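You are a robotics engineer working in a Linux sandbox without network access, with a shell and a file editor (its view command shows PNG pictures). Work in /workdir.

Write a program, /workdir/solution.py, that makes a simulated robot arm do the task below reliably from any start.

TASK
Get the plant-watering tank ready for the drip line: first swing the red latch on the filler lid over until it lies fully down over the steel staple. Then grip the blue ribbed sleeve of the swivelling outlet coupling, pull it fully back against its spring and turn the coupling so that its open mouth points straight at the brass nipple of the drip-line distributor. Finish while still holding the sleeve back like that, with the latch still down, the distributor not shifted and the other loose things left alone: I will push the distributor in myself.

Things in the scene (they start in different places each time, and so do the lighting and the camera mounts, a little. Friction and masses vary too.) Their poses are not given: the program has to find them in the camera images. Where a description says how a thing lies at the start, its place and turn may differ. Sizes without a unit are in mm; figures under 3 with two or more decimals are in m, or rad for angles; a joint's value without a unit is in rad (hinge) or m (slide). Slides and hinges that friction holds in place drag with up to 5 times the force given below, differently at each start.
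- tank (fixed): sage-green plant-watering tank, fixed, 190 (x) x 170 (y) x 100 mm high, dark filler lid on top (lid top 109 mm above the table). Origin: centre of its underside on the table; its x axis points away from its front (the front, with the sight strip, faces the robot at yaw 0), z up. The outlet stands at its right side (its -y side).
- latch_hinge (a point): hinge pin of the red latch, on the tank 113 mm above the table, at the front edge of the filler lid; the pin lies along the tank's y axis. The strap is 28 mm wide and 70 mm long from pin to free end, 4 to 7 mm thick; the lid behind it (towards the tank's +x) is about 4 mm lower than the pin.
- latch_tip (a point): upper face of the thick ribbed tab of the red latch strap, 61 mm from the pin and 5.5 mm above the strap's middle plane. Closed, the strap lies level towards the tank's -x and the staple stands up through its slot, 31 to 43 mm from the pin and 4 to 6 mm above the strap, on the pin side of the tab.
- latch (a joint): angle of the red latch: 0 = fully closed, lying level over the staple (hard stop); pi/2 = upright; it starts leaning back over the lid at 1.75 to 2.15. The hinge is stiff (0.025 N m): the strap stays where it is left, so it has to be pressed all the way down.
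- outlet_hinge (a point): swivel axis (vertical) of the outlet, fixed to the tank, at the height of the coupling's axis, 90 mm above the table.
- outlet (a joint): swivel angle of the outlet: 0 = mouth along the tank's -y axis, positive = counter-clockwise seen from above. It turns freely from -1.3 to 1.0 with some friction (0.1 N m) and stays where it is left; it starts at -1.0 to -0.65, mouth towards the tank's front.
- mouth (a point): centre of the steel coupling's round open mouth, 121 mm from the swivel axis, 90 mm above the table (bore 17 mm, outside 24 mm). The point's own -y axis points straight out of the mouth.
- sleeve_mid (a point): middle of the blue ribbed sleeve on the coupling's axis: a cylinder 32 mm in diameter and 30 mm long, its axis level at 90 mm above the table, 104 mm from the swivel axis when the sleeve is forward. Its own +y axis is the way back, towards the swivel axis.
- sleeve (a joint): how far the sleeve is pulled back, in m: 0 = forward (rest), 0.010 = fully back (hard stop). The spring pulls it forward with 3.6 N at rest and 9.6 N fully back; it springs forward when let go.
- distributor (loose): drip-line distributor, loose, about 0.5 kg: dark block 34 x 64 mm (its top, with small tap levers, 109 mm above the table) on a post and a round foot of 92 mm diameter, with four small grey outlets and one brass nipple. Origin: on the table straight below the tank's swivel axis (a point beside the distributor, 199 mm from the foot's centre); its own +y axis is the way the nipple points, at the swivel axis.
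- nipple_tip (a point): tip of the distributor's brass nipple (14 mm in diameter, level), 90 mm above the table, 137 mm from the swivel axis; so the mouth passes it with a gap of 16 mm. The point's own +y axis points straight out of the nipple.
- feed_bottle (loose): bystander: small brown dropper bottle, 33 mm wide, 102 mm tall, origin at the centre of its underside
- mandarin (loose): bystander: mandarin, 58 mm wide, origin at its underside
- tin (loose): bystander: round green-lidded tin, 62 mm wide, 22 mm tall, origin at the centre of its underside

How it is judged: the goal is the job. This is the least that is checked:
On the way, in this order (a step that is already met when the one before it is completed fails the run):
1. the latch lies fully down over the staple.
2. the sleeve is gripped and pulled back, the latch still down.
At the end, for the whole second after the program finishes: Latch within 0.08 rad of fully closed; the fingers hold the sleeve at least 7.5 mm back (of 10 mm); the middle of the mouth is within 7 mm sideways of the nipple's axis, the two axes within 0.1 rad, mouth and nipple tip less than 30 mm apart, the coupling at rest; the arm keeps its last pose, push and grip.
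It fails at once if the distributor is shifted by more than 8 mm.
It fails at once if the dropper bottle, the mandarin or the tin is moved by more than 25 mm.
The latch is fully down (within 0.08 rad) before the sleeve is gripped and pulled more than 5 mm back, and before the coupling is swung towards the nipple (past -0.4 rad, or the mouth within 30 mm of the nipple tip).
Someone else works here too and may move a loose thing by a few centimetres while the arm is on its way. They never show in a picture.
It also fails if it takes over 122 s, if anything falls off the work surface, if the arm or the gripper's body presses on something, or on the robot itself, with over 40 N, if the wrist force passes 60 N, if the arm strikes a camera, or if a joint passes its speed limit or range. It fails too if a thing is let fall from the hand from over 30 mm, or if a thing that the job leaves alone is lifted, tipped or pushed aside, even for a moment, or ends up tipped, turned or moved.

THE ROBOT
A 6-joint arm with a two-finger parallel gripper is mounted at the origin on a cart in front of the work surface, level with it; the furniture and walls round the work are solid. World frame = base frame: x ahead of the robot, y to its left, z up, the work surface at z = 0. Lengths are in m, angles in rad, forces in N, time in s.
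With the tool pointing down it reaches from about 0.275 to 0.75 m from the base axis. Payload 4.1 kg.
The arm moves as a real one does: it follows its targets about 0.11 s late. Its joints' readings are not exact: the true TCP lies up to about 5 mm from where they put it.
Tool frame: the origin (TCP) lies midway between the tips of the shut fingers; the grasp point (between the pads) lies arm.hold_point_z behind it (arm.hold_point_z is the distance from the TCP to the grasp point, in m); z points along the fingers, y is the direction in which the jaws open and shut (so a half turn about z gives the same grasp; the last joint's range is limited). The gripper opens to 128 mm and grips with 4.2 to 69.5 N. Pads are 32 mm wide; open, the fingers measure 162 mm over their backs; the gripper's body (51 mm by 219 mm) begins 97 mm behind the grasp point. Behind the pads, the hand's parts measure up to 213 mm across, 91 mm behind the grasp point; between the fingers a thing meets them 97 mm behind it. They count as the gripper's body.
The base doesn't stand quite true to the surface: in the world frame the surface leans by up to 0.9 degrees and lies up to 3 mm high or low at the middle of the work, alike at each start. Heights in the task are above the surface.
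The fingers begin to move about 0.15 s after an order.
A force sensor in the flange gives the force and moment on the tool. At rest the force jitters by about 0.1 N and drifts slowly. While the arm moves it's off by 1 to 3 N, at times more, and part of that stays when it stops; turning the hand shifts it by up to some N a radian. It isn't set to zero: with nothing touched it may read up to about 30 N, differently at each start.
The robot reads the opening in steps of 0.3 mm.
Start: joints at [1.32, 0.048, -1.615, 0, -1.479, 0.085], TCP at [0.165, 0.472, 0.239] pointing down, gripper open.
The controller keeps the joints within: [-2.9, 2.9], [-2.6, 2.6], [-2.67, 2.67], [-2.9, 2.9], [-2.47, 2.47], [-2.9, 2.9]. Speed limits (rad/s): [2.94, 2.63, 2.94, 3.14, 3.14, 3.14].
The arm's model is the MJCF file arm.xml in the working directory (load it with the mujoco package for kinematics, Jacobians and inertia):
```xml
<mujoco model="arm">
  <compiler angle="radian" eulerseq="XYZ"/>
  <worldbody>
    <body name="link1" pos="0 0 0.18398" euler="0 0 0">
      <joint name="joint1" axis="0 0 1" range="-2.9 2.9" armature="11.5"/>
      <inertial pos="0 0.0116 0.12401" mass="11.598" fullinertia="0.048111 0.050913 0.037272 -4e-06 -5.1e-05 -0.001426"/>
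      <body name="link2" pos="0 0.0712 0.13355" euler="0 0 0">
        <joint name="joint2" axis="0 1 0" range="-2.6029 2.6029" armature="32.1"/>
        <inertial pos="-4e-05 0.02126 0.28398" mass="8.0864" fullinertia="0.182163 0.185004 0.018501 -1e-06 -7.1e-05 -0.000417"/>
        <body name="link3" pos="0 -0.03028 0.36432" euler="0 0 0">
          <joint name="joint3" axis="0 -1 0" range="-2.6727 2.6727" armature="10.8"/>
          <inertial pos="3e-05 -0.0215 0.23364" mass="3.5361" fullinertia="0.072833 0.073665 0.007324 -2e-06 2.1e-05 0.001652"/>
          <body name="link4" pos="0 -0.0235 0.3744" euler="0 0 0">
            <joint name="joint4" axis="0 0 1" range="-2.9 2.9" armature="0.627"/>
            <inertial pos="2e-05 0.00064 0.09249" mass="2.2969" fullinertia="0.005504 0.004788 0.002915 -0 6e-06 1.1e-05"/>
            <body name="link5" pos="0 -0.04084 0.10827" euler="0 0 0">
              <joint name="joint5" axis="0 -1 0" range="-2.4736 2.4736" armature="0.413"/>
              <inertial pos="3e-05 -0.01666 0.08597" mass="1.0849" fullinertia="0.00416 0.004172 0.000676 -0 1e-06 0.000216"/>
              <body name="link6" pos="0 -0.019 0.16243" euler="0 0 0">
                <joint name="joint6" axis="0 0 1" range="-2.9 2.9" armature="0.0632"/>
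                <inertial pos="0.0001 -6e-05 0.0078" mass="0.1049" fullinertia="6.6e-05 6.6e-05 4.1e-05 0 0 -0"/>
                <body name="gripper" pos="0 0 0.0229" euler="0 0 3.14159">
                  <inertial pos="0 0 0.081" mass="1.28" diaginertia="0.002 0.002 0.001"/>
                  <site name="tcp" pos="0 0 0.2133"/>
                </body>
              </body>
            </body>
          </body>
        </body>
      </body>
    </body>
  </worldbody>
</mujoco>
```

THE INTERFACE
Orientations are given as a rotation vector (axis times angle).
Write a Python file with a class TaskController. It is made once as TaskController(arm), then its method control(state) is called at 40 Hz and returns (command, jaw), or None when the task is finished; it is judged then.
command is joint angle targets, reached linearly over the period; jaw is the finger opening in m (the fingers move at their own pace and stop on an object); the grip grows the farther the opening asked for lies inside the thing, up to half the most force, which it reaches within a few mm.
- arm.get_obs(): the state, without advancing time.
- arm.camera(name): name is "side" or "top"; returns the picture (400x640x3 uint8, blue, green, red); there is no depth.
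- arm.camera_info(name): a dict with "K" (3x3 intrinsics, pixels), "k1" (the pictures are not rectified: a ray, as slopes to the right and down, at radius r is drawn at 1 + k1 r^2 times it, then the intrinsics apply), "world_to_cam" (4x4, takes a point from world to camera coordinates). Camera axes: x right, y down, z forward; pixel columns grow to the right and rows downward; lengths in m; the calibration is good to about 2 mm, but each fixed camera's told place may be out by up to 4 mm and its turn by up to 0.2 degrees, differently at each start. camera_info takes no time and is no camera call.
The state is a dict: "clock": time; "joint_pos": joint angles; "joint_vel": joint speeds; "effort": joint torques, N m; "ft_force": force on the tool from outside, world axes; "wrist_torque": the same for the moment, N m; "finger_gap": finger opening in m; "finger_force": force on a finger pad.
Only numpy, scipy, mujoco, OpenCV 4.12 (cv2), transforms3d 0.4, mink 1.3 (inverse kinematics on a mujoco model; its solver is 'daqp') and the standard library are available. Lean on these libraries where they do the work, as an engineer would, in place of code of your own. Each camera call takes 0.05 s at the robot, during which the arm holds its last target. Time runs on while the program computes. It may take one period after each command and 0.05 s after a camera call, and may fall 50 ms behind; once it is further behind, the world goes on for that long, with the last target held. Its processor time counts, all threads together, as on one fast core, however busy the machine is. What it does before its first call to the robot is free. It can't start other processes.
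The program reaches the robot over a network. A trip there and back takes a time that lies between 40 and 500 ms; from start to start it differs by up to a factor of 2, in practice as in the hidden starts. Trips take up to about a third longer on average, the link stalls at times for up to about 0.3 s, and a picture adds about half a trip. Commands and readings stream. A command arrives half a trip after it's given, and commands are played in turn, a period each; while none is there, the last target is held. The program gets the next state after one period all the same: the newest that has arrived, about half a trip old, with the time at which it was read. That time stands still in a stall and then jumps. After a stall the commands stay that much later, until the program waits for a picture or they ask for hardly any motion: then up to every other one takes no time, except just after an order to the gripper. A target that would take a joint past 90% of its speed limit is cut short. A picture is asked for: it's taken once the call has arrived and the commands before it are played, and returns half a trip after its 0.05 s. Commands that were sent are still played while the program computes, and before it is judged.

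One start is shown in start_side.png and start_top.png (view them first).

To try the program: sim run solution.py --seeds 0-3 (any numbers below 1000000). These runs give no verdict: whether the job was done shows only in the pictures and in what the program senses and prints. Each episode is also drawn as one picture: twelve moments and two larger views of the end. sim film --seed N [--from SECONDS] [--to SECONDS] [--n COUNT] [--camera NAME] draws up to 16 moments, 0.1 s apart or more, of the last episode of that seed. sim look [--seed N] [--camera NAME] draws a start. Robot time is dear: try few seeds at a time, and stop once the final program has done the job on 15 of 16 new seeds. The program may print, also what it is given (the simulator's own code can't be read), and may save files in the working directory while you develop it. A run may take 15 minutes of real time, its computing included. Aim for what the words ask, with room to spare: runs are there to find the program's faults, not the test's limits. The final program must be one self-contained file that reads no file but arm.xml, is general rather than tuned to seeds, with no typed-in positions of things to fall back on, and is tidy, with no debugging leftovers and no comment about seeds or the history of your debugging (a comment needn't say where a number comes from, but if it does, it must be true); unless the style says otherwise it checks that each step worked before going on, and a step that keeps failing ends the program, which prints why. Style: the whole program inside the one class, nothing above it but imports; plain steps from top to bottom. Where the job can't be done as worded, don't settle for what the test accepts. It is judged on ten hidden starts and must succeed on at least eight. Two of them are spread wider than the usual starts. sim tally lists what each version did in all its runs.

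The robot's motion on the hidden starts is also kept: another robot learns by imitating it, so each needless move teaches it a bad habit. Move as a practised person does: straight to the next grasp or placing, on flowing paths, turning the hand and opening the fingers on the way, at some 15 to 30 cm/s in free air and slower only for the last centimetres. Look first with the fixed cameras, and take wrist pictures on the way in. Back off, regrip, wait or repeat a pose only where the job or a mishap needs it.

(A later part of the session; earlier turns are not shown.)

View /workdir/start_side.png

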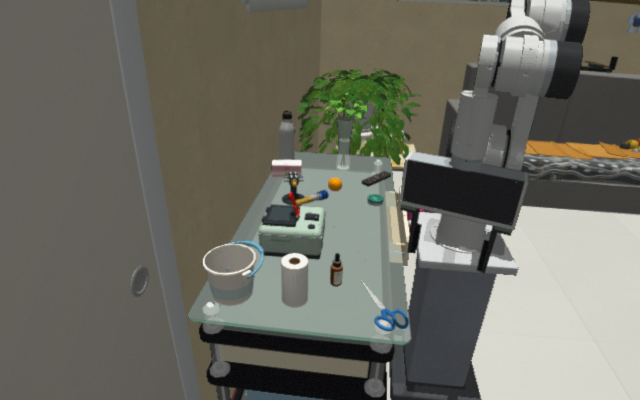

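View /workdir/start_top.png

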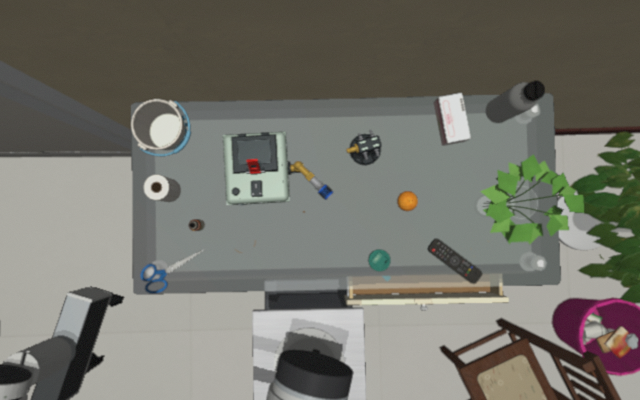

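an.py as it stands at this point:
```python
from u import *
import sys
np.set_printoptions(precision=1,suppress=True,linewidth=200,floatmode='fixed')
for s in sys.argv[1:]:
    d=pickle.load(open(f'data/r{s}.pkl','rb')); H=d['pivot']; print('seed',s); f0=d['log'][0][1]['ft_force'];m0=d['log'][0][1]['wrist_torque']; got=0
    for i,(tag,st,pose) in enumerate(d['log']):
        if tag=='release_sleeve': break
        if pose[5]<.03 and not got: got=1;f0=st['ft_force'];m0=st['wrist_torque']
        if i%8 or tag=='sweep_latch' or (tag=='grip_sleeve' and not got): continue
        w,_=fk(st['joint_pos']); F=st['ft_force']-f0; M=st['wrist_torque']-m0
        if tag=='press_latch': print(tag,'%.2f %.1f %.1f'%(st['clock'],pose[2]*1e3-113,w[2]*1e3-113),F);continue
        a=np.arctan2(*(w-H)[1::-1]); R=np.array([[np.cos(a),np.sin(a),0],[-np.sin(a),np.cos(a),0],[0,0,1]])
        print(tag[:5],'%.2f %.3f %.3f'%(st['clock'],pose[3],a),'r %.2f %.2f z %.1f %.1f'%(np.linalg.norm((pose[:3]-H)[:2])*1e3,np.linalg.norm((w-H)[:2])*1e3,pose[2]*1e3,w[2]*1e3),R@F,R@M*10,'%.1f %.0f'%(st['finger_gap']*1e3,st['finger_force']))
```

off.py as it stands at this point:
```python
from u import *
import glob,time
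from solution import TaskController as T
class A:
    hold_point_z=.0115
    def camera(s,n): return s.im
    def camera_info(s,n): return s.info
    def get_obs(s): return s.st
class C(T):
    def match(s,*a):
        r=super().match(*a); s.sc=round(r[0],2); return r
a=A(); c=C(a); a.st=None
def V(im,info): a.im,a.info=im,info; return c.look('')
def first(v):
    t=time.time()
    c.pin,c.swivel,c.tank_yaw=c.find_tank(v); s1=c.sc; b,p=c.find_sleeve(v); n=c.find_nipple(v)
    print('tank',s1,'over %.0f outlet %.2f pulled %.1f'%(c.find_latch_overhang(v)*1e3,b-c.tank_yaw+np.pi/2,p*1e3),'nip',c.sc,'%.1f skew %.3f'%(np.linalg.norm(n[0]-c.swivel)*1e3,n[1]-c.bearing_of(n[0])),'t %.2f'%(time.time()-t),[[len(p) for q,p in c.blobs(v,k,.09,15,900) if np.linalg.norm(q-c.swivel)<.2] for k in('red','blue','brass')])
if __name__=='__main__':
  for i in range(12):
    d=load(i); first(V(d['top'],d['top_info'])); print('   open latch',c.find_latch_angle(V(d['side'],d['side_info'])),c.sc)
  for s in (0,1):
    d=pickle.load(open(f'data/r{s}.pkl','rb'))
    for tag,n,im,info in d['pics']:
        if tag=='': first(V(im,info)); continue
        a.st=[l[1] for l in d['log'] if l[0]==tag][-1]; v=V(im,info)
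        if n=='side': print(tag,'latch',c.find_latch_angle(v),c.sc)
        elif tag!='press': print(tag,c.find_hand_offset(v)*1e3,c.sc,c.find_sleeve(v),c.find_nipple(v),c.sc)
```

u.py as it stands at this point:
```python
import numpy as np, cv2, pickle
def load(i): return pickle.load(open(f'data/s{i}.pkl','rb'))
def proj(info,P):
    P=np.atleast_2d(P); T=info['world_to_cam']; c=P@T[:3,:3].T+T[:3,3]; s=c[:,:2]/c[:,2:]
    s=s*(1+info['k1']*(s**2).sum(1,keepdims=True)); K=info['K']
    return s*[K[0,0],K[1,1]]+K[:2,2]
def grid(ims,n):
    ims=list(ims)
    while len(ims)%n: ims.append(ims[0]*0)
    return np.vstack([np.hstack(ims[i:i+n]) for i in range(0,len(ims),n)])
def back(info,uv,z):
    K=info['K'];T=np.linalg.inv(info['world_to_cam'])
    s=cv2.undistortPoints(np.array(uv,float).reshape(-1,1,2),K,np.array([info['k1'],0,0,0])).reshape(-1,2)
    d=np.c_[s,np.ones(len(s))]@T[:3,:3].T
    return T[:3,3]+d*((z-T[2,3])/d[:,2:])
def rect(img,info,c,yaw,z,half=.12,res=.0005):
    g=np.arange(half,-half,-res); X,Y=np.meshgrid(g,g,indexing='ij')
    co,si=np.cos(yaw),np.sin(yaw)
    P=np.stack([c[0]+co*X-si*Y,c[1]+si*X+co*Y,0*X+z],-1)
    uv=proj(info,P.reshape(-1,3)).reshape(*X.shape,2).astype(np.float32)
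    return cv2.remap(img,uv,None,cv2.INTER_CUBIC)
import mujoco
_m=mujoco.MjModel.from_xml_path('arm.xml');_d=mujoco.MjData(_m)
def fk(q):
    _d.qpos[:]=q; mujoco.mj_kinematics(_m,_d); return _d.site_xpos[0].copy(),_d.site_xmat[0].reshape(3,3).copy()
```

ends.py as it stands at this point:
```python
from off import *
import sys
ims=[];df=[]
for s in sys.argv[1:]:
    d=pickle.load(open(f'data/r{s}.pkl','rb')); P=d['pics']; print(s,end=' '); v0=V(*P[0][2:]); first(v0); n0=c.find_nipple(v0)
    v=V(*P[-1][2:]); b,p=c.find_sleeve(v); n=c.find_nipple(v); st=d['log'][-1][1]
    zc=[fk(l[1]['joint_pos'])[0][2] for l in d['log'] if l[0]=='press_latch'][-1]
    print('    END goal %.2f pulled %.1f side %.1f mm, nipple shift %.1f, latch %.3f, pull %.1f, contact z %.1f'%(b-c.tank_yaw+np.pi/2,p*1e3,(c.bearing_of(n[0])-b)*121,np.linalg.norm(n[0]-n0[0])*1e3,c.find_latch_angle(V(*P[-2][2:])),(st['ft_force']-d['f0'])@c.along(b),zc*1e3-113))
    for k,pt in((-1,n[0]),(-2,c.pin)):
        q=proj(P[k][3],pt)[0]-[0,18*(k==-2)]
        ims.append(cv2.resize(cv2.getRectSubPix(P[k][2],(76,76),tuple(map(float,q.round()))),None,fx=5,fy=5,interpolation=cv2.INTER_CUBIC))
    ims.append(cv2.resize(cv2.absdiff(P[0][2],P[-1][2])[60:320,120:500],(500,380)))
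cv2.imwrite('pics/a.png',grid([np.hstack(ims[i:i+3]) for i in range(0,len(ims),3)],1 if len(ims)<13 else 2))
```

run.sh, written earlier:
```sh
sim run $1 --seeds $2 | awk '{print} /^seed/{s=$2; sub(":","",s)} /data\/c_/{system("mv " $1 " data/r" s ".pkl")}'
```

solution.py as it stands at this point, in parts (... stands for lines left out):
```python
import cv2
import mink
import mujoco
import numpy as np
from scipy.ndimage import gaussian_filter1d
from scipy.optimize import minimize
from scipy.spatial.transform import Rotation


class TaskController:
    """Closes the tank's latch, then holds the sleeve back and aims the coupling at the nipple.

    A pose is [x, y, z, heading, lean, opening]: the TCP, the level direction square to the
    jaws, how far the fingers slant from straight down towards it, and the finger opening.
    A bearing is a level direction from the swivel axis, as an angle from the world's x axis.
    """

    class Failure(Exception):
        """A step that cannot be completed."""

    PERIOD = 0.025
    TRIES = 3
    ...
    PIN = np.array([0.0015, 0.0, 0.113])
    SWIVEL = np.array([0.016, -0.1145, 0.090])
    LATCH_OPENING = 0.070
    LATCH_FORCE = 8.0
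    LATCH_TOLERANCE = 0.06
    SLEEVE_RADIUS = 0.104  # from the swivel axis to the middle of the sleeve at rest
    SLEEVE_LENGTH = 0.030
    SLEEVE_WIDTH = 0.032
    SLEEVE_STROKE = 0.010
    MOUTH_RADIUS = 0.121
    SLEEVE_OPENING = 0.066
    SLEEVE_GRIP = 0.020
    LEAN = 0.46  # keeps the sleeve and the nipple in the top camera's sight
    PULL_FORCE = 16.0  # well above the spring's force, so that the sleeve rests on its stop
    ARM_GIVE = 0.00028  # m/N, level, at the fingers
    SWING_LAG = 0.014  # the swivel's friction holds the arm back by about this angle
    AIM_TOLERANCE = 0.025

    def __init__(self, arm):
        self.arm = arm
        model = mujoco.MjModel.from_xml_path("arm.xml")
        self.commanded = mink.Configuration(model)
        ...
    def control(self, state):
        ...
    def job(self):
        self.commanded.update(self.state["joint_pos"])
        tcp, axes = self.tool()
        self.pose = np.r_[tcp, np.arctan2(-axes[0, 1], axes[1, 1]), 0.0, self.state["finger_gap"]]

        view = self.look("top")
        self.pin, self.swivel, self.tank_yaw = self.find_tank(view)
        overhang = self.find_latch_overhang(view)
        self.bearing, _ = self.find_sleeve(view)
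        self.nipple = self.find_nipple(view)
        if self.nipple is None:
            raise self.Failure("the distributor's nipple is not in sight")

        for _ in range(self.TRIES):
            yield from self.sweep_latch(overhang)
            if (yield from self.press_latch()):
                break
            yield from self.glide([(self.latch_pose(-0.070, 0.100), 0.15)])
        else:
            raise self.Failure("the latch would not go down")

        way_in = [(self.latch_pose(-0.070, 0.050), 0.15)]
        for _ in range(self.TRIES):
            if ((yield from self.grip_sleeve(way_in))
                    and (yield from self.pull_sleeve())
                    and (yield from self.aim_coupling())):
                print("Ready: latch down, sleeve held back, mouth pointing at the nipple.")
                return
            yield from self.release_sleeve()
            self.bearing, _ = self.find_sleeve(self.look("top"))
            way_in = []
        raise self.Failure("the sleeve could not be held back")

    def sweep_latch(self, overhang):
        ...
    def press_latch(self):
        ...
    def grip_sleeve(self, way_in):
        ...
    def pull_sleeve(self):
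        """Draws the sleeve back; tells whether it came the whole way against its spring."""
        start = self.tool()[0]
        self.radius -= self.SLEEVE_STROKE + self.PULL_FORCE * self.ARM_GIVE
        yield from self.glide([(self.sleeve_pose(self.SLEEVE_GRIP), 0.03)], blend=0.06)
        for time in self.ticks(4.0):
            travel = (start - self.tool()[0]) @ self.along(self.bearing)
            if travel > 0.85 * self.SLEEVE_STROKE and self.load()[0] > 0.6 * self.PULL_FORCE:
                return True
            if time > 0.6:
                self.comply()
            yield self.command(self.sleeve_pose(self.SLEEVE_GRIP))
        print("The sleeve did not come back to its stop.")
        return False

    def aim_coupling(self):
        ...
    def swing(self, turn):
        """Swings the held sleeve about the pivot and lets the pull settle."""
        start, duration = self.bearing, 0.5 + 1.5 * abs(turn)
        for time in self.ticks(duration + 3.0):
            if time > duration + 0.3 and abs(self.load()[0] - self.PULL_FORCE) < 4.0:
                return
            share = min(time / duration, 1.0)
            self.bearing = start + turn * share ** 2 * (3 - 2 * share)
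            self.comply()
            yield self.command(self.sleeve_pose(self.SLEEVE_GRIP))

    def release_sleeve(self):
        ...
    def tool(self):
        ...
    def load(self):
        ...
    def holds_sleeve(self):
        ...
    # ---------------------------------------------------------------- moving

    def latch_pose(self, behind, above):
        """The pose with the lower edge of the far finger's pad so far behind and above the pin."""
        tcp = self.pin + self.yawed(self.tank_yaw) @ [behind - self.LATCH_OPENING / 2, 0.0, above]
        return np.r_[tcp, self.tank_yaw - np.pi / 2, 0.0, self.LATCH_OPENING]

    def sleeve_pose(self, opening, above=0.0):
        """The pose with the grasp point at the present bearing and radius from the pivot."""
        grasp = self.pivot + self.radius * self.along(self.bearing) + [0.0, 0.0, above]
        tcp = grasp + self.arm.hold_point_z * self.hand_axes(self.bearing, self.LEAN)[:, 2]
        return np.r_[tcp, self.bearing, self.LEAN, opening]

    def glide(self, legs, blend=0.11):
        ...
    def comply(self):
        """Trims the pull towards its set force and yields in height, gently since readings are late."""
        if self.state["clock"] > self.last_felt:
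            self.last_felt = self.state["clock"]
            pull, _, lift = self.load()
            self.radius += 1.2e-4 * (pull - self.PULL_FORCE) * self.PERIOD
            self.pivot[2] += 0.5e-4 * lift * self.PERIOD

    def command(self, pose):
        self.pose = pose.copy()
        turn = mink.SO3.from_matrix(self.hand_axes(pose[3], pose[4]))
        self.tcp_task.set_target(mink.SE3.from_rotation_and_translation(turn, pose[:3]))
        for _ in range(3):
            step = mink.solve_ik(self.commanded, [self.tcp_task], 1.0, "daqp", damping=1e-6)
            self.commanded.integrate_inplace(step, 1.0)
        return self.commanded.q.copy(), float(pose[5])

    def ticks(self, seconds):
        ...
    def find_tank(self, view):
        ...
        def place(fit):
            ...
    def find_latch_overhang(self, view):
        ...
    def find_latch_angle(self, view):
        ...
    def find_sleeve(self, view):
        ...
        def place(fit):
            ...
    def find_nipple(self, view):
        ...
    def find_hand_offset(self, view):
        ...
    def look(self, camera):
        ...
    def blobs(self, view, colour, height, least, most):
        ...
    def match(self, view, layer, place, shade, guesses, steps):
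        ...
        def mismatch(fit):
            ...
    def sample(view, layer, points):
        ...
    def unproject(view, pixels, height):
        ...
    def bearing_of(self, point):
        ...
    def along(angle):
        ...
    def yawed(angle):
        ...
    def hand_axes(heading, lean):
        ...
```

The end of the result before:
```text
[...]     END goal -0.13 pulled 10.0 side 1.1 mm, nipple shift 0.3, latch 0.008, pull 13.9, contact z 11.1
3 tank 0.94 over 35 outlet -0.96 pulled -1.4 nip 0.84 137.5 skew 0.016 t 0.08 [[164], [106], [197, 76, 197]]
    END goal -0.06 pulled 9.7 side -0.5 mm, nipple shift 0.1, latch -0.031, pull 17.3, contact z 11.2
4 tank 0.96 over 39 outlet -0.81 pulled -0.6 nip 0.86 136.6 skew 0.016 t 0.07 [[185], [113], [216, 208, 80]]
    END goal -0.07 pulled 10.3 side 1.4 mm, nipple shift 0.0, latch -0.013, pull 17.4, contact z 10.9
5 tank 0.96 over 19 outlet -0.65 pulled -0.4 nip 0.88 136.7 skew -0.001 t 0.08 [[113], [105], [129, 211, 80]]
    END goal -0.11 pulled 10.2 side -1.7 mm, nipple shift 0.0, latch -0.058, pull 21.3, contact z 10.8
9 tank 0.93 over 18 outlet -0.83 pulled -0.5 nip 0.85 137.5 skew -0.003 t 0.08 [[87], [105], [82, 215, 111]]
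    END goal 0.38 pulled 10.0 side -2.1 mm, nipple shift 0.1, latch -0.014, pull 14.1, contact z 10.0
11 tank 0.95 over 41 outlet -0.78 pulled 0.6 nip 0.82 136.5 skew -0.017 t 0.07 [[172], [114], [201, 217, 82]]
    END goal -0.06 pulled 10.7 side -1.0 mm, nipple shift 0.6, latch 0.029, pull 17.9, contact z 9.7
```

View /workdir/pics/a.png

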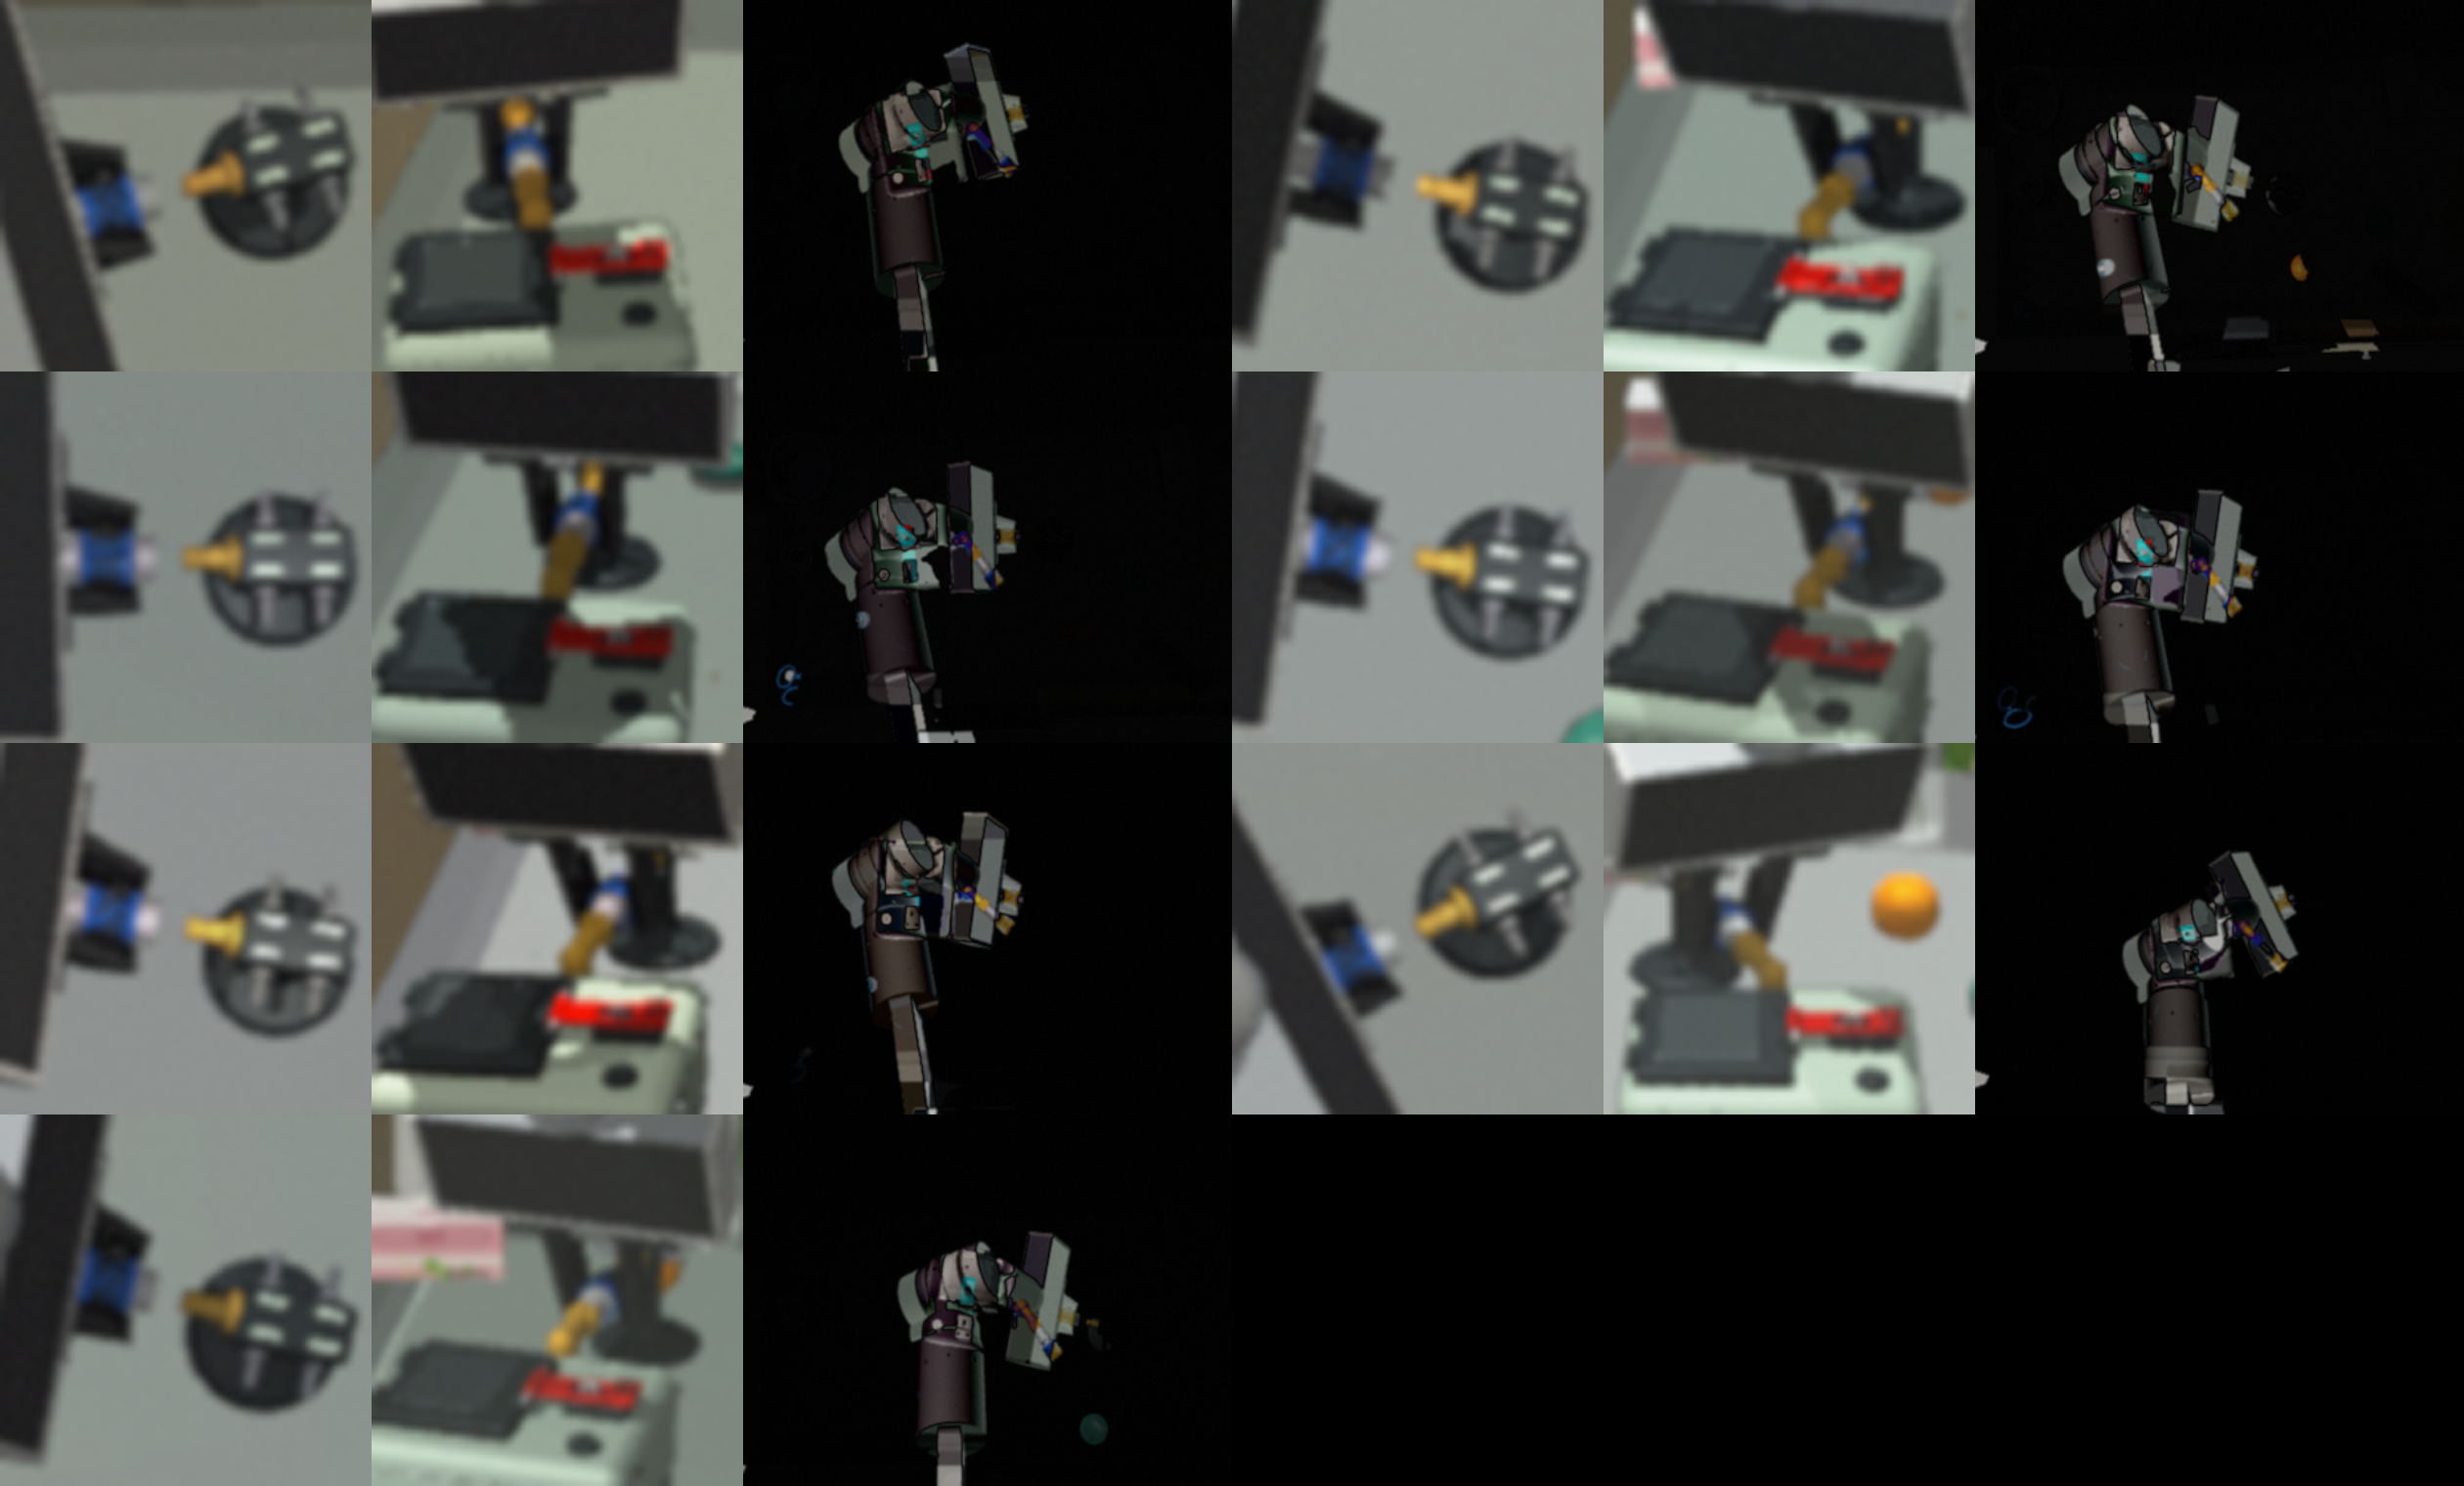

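```bash
cd /workdir; python an.py 9 | grep swing; cat > k.py <<'E'
from off import *
import u
np.set_printoptions(precision=2,suppress=True,linewidth=200,floatmode='fixed')
TT=[];DD=[]
for s in (0,1,2,3,4,5,9,11):
    d=pickle.load(open(f'data/r{s}.pkl','rb')); L=d['log']
    i0=[i for i,l in enumerate(L) if l[2][5]<.03][0]; f0=L[i0][1]['ft_force'];m0=L[i0][1]['wrist_torque']
    idx=[len(L)-1]+([[i for i,l in enumerate(L) if l[0]=='pull'][-1]] if s==0 else [])
    for i in idx:
        S=[l[1] for l in L[i-8:i]]; q=np.mean([x['joint_pos'] for x in S],0); F=np.mean([x['ft_force'] for x in S],0)-f0; M=np.mean([x['wrist_torque'] for x in S],0)-m0
        pose=L[i][2].copy(); pose[4]=abs(pose[4]); c.commanded.update(q); qc,_=c.command(pose)
        p,R=fk(q); mujoco.mj_comPos(u._m,u._d); jp=np.zeros((3,6));jr=jp.copy(); mujoco.mj_jac(u._m,u._d,jp,jr,p-.2133*R[:,2],7)
        tau=jp.T@F+jr.T@M; TT.append(tau);DD.append(q-qc); print(s,tau,(q-qc)*1e3)
TT=np.array(TT);DD=np.array(DD); print((TT*TT).sum(0)/(TT*DD).sum(0))
E
python k.py
```

```text
swing 12.34 -2.279 -2.293 r 94.74 99.31 z 79.7 80.2 [24.0  4.4  4.3] [  9.1 -52.6   4.6] 30.5 35
swing 12.52 -2.225 -2.293 r 94.93 99.31 z 79.7 80.2 [24.8  4.7  2.7] [  8.9 -52.0   4.6] 30.5 35
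swing 12.73 -2.131 -2.293 r 95.15 99.31 z 79.8 80.2 [25.0  4.8  2.6] [  8.9 -52.0   4.6] 30.5 35
swing 12.94 -2.008 -2.280 r 95.29 99.35 z 79.8 80.1 [22.4 -1.9  6.5] [ -2.7 -47.9  -4.4] 30.5 35
swing 13.12 -1.864 -2.219 r 95.37 99.29 z 79.9 80.1 [21.9 -1.8  5.7] [ -2.5 -46.1  -4.5] 30.5 35
swing 13.35 -1.710 -2.103 r 95.46 99.20 z 79.9 80.0 [21.8 -1.7  3.3] [ -2.5 -44.6  -4.7] 30.5 35
swing 13.55 -1.554 -1.972 r 95.51 99.09 z 79.9 80.0 [20.1 -1.7  2.0] [ -2.0 -44.4  -4.9] 30.5 35
swing 13.75 -1.406 -1.825 r 95.59 98.98 z 79.9 79.9 [21.7 -0.4 -1.2] [ -1.5 -44.5  -5.0] 30.5 35
swing 13.95 -1.276 -1.669 r 95.70 98.89 z 79.9 79.9 [24.2  0.1 -2.3] [ -1.1 -45.8  -5.2] 30.5 35
swing 14.15 -1.172 -1.515 r 95.88 98.80 z 79.9 80.0 [27.0  0.5 -6.3] [ -0.7 -49.0  -5.3] 30.5 35
swing 14.34 -1.104 -1.377 r 96.17 98.69 z 79.8 80.0 [ 35.5   2.1 -11.9] [  0.4 -59.0  -5.5] 30.5 35
swing 14.53 -1.082 -1.257 r 96.65 98.67 z 79.6 80.1 [ 36.1   2.5 -14.9] [ -0.9 -59.7  -5.6] 30.5 35
swing 14.75 -1.082 -1.153 r 97.08 98.69 z 79.5 80.1 [ 37.1   0.2 -16.2] [ -2.5 -57.9  -5.6] 30.5 35
swing 14.94 -1.082 -1.099 r 97.52 98.77 z 79.3 80.1 [ 31.9   0.6 -14.8] [ -4.0 -48.7  -5.4] 30.5 35
swing 15.10 -1.082 -1.086 r 97.73 98.87 z 79.2 80.1 [ 24.1  -0.2 -12.3] [ -5.1 -38.2  -5.5] 30.5 35
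0 [-9.88  2.96 -6.73 -3.13 -4.81 -0.42] [-3.71  2.19 -0.54 -2.21 -4.69 -0.30]
0 [-8.40  1.20 -6.71 -4.56 -6.35  0.05] [-3.10  0.71 -2.34 -2.87 -6.32 -0.71]
1 [-10.68   4.66  -3.27  -3.52  -1.66   0.14] [-1.16 -0.28 -0.44 -3.97 -3.22  1.65]
2 [-7.20  4.43 -6.30 -2.19 -3.04  0.18] [-2.89  0.73 -1.34 -2.47 -4.49  0.99]
3 [-9.60  4.00 -5.36 -3.14 -3.00  0.32] [-4.05  0.44 -1.13 -2.71 -3.77  2.01]
4 [-8.95  4.77 -6.93 -2.62 -3.34  0.09] [-4.09  1.50 -1.33 -2.74 -4.02  1.16]
5 [-12.42   8.03  -9.73  -2.79  -3.82   0.34] [-2.22  0.39 -1.15 -2.85 -4.79  1.91]
9 [-7.15  1.23  0.30 -3.07 -1.10  0.14] [-0.04  0.78  0.97 -3.98 -0.83  1.57]
11 [-10.01   3.29  -4.15  -3.92  -2.56   0.34] [-0.58  0.32  0.70 -3.45 -4.80  1.99]
[3957.27 7163.64 6205.41 1093.27  855.56  213.29]
```

```bash
cd /workdir; python - <<'E'
s=open('solution.py').read()
def rep(a,b):
    global s
    assert s.count(a)==1,a
    s=s.replace(a,b)
rep('''    A pose is [x, y, z, heading, lean, opening]: the TCP, the level direction square to the
    jaws, how far the fingers slant from straight down towards it, and the finger opening.
''','''    A pose is [x, y, z, heading, lean, opening, pull]: the TCP, the level direction square to
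    the jaws, how far the fingers slant from straight down towards it, the finger opening, and
    the force with which the hand pulls against the heading.
''')
rep("    ARM_GIVE = 0.00028  # m/N, level, at the fingers\n","")
rep("    TRIES = 3\n","    TRIES = 3\n    JOINT_STIFFNESS = np.array([4000.0, 7000.0, 6000.0, 1100.0, 850.0, 850.0])  # N m/rad, roughly\n")
rep("SWING_LAG = 0.014","SWING_LAG = 0.008")
rep('0.0, self.state["finger_gap"]]','0.0, self.state["finger_gap"], 0.0]')
rep("0.0, self.LATCH_OPENING]","0.0, self.LATCH_OPENING, 0.0]")
rep("def sleeve_pose(self, opening, above=0.0):","def sleeve_pose(self, opening, above=0.0, pull=0.0):")
rep("self.LEAN, opening]\n","""self.LEAN, opening, pull]

    def pulling_pose(self):
        return self.sleeve_pose(self.SLEEVE_GRIP, pull=self.PULL_FORCE)
""")
rep(""" + self.PULL_FORCE * self.ARM_GIVE
        yield from self.glide([(self.sleeve_pose(self.SLEEVE_GRIP), 0.03)], blend=0.06)""","""
        yield from self.glide([(self.pulling_pose(), 0.02)], blend=0.06)""")
s=s.replace("""self.comply()
            yield self.command(self.sleeve_pose(self.SLEEVE_GRIP))""","""self.comply()
            yield self.command(self.pulling_pose())""")
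rep("    def command(self, pose):\n",'    def command(self, pose):\n        """The joint targets for a pose, set ahead by as much as the joints give under its pull."""\n')
rep("        return self.commanded.q.copy(), float(pose[5])","""        jacobian = turn.as_matrix() @ self.commanded.get_frame_jacobian("tcp", "site")[:3]
        torques = jacobian.T @ (-pose[6] * self.along(pose[3]))
        return self.commanded.q + torques / self.JOINT_STIFFNESS, float(pose[5])""")
open('solution.py','w').write(s)
E
cat solution.py wrap.txt > dev.py; bash run.sh dev.py 7-10 | grep -v "drawn\|data/"; python an.py 9 7 | grep -v "press\|grip_"; python ends.py 7 8 9 10 | grep END
```

```text
seed 7: ran (18.12 s, 0.16 s of it while the program computed)
  peaks (forces smoothed over 0.04 s; joint_speed as a share of its limit): {'wrist_N': 19.53, 'joint_speed': 0.28}
  printed:
    Latch pressed, seen at -0.06 rad.
    offset [0.8 4.8 0. ]
    Sleeve seen 9.6 mm back, aim off by -0.018 rad.
    Ready: latch down, sleeve held back, mouth pointing at the nipple.
    finished at 14.1333
seed 8: ran (20.2 s, 0.12 s of it while the program computed)
  peaks (forces smoothed over 0.04 s; joint_speed as a share of its limit): {'wrist_N': 22.73, 'joint_speed': 0.31}
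  printed:
    Latch pressed, seen at -0.04 rad.
    offset [-1.4  3.3  0. ]
    Sleeve seen 9.6 mm back, aim off by -0.012 rad.
    Ready: latch down, sleeve held back, mouth pointing at the nipple.
    finished at 15.3
seed 9: ran (19.43 s, 0.17 s of it while the program computed)
  peaks (forces smoothed over 0.04 s; joint_speed as a share of its limit): {'wrist_N': 28.22, 'joint_speed': 0.33}
  printed:
    Latch pressed, seen at -0.08 rad.
    offset [4.6 5.8 0. ]
    Sleeve seen 10.2 mm back, aim off by -0.011 rad.
    Ready: latch down, sleeve held back, mouth pointing at the nipple.
    finished at 15.075
seed 10: ran (18.8 s, 0.16 s of it while the program computed)
  peaks (forces smoothed over 0.04 s; joint_speed as a share of its limit): {'wrist_N': 21.77, 'joint_speed': 0.25}
  printed:
    Latch pressed, seen at -0.10 rad.
    offset [0.7 5.2 0. ]
    Sleeve seen 9.6 mm back, aim off by -0.004 rad.
    Ready: latch down, sleeve held back, mouth pointing at the nipple.
    finished at 14.5083
4 run
seed 9
pull_ 11.10 -2.290 -2.288 r 109.09 109.50 z 79.7 79.9 [ 0.8 -2.1  4.9] [-5.0 -6.5 -0.8] 30.5 35
pull_ 11.35 -2.290 -2.288 r 107.18 109.48 z 79.7 79.9 [ 2.9 -1.4  3.6] [-3.2 -8.8 -0.1] 30.5 35
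pull_ 11.56 -2.290 -2.288 r 103.21 109.47 z 79.7 80.0 [ 3.4 -0.8  2.8] [-2.5 -9.6  0.2] 30.5 35
pull_ 11.75 -2.290 -2.288 r 99.63 109.30 z 79.7 79.9 [ 4.1 -0.0  4.2] [ -0.6 -11.4   0.9] 30.5 35
pull_ 11.95 -2.290 -2.288 r 99.11 105.70 z 79.7 79.9 [ 5.8 -2.1  5.1] [ -6.1 -16.8  -1.7] 30.5 35
pull_ 12.12 -2.290 -2.288 r 99.11 101.83 z 79.7 79.9 [ 7.9 -4.4  7.7] [ -7.9 -24.2  -2.8] 30.5 35
swing 12.34 -2.283 -2.289 r 99.13 99.31 z 79.7 79.9 [16.7  0.3 10.4] [  0.1 -43.9   1.0] 30.5 35
swing 12.52 -2.234 -2.289 r 99.14 99.31 z 79.8 79.9 [17.0 -0.1 10.0] [ -1.3 -43.5   0.4] 30.5 35
swing 12.73 -2.144 -2.288 r 99.17 99.31 z 79.9 79.9 [17.2  0.0 10.0] [ -1.4 -43.5   0.4] 30.5 35
swing 12.94 -2.024 -2.270 r 99.15 99.33 z 80.0 79.9 [16.4 -4.1 11.9] [ -8.2 -41.5  -4.5] 30.5 35
swing 13.12 -1.882 -2.209 r 99.08 99.27 z 80.1 79.9 [16.3 -4.0 10.7] [ -8.0 -40.1  -4.6] 30.5 35
swing 13.35 -1.729 -2.093 r 99.03 99.19 z 80.2 79.8 [16.3 -4.0  8.1] [ -8.1 -38.5  -4.8] 30.5 35
swing 13.55 -1.573 -1.962 r 98.94 99.10 z 80.3 79.8 [14.2 -4.2  6.9] [ -8.1 -37.5  -5.0] 30.5 35
swing 13.75 -1.424 -1.813 r 98.86 99.01 z 80.3 79.8 [14.8 -3.1  4.2] [ -8.0 -36.2  -5.1] 30.5 35
swing 13.95 -1.292 -1.658 r 98.79 98.94 z 80.4 79.7 [15.9 -2.8  3.9] [ -7.9 -35.4  -5.3] 30.5 35
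swing 14.15 -1.185 -1.504 r 98.73 98.89 z 80.4 79.8 [16.8 -2.5  1.1] [ -7.4 -35.6  -5.3] 30.5 35
swing 14.34 -1.114 -1.368 r 98.80 98.80 z 80.4 79.8 [24.2 -0.7 -3.9] [ -6.0 -44.3  -5.4] 30.5 35
swing 14.53 -1.088 -1.249 r 98.98 98.79 z 80.3 79.9 [24.2 -0.0 -6.2] [ -6.4 -44.3  -5.5] 30.5 35
swing 14.75 -1.088 -1.149 r 99.17 98.81 z 80.3 79.9 [25.6 -1.8 -7.6] [ -6.8 -43.3  -5.5] 30.5 35
swing 14.94 -1.088 -1.100 r 99.36 98.85 z 80.2 79.9 [23.1 -0.9 -7.3] [ -7.4 -38.4  -5.4] 30.5 35
after 15.70 -1.088 -1.086 r 99.42 98.94 z 80.1 79.9 [16.0 -2.2 -5.2] [ -8.5 -27.5  -5.4] 30.5 35
after 15.90 -1.088 -1.086 r 99.42 98.94 z 80.1 79.9 [16.2 -1.8 -5.2] [ -8.6 -27.5  -5.4] 30.5 35
after 16.07 -1.088 -1.086 r 99.42 98.94 z 80.1 79.9 [16.1 -1.9 -4.7] [ -8.5 -27.5  -5.4] 30.5 35
after 16.31 -1.088 -1.086 r 99.42 98.94 z 80.1 79.9 [15.9 -1.9 -5.2] [ -8.6 -27.5  -5.5] 30.5 35
after 16.51 -1.088 -1.086 r 99.42 98.94 z 80.1 79.9 [16.0 -1.8 -5.1] [ -8.5 -27.5  -5.5] 30.5 35
after 16.68 -1.088 -1.086 r 99.42 98.95 z 80.1 79.9 [15.7 -2.1 -5.2] [ -8.6 -27.5  -5.5] 30.5 35
seed 7
pull_ 10.49 -2.476 -2.474 r 109.10 109.58 z 79.7 79.9 [ 3.0 -1.1 -1.6] [-2.1 -5.6  0.4] 30.5 35
pull_ 10.68 -2.476 -2.474 r 108.05 109.56 z 79.7 79.8 [ 3.1 -0.5  0.2] [-0.9 -7.6  0.8] 30.5 35
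pull_ 10.89 -2.476 -2.474 r 104.21 109.35 z 79.7 79.8 [ 3.3 -0.1  0.3] [-0.2 -8.1  1.0] 30.5 35
pull_ 11.09 -2.476 -2.474 r 100.32 108.61 z 79.7 79.9 [ 3.8 -0.7 -1.0] [-2.6 -8.2 -0.3] 30.5 35
pull_ 11.28 -2.476 -2.474 r 99.11 104.77 z 79.7 79.8 [ 6.5 -1.4  2.0] [ -4.5 -14.6  -1.4] 30.5 35
pull_ 11.37 -2.476 -2.474 r 99.11 102.61 z 79.7 79.8 [ 7.8 -1.6  2.9] [ -5.2 -18.9  -1.7] 30.5 35
swing 11.68 -2.472 -2.475 r 99.11 99.44 z 79.7 79.8 [17.5  1.9  7.8] [  0.6 -41.8   1.0] 30.5 35
swing 11.86 -2.427 -2.475 r 99.15 99.44 z 79.8 79.8 [17.6  1.7  6.7] [  0.7 -41.5   1.1] 30.5 35
swing 12.07 -2.341 -2.475 r 99.19 99.44 z 79.9 79.8 [17.4  1.2  6.5] [ -0.3 -41.1   0.5] 30.5 35
swing 12.28 -2.222 -2.452 r 99.19 99.44 z 79.9 79.8 [16.3 -1.1  7.0] [ -4.2 -39.9  -2.4] 30.5 35
swing 12.49 -2.082 -2.373 r 99.18 99.38 z 80.0 79.7 [16.7 -2.9  6.1] [ -4.7 -38.5  -2.4] 30.5 35
swing 12.69 -1.929 -2.263 r 99.14 99.29 z 80.0 79.7 [16.1 -3.4  5.0] [ -5.1 -37.1  -2.4] 30.5 35
swing 12.88 -1.776 -2.135 r 99.09 99.19 z 80.1 79.6 [16.2 -4.1  4.7] [ -5.4 -35.6  -2.4] 30.5 35
swing 13.09 -1.630 -1.979 r 99.02 99.07 z 80.1 79.6 [16.4 -3.2  3.4] [ -5.9 -34.0  -2.4] 30.5 35
swing 13.28 -1.504 -1.831 r 98.97 98.97 z 80.1 79.5 [15.3 -1.1  1.1] [ -5.6 -32.3  -2.4] 30.5 35
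swing 13.48 -1.406 -1.682 r 98.95 98.90 z 80.1 79.5 [16.1 -2.0 -1.7] [ -5.6 -30.5  -2.3] 30.5 35
swing 13.69 -1.347 -1.543 r 98.93 98.84 z 80.1 79.5 [16.6 -3.0 -3.0] [ -5.4 -29.1  -2.3] 30.5 35
swing 13.88 -1.334 -1.443 r 98.91 98.81 z 80.1 79.5 [15.1 -2.9 -4.2] [ -5.1 -27.8  -2.3] 30.5 35
swing 14.08 -1.334 -1.367 r 98.89 98.79 z 80.0 79.5 [15.6 -2.3 -4.5] [ -4.8 -26.8  -2.2] 30.5 35
after 14.77 -1.334 -1.336 r 98.89 98.78 z 80.0 79.6 [16.4 -2.9 -4.4] [ -5.4 -26.9  -2.2] 30.5 35
after 14.94 -1.334 -1.336 r 98.89 98.78 z 80.0 79.6 [16.3 -2.9 -4.4] [ -5.4 -26.9  -2.2] 30.5 35
after 15.16 -1.334 -1.336 r 98.89 98.78 z 80.0 79.6 [16.4 -2.9 -4.3] [ -5.4 -26.9  -2.2] 30.5 35
after 15.37 -1.334 -1.336 r 98.89 98.79 z 80.0 79.6 [16.2 -2.9 -4.2] [ -5.4 -27.0  -2.1] 30.5 35
after 15.55 -1.334 -1.336 r 98.89 98.78 z 80.0 79.6 [16.4 -2.8 -4.2] [ -5.5 -26.9  -2.2] 30.5 35
    END goal 0.32 pulled 9.6 side -2.3 mm, nipple shift 0.0, latch -0.045, pull 15.7, contact z 11.2
    END goal 0.07 pulled 9.7 side -1.6 mm, nipple shift 0.0, latch -0.022, pull 18.5, contact z 10.9
    END goal 0.37 pulled 10.2 side -1.3 mm, nipple shift 0.1, latch -0.014, pull 16.0, contact z 10.0
    END goal 0.31 pulled 9.5 side -0.3 mm, nipple shift 0.1, latch -0.000, pull 21.9, contact z 10.7
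```

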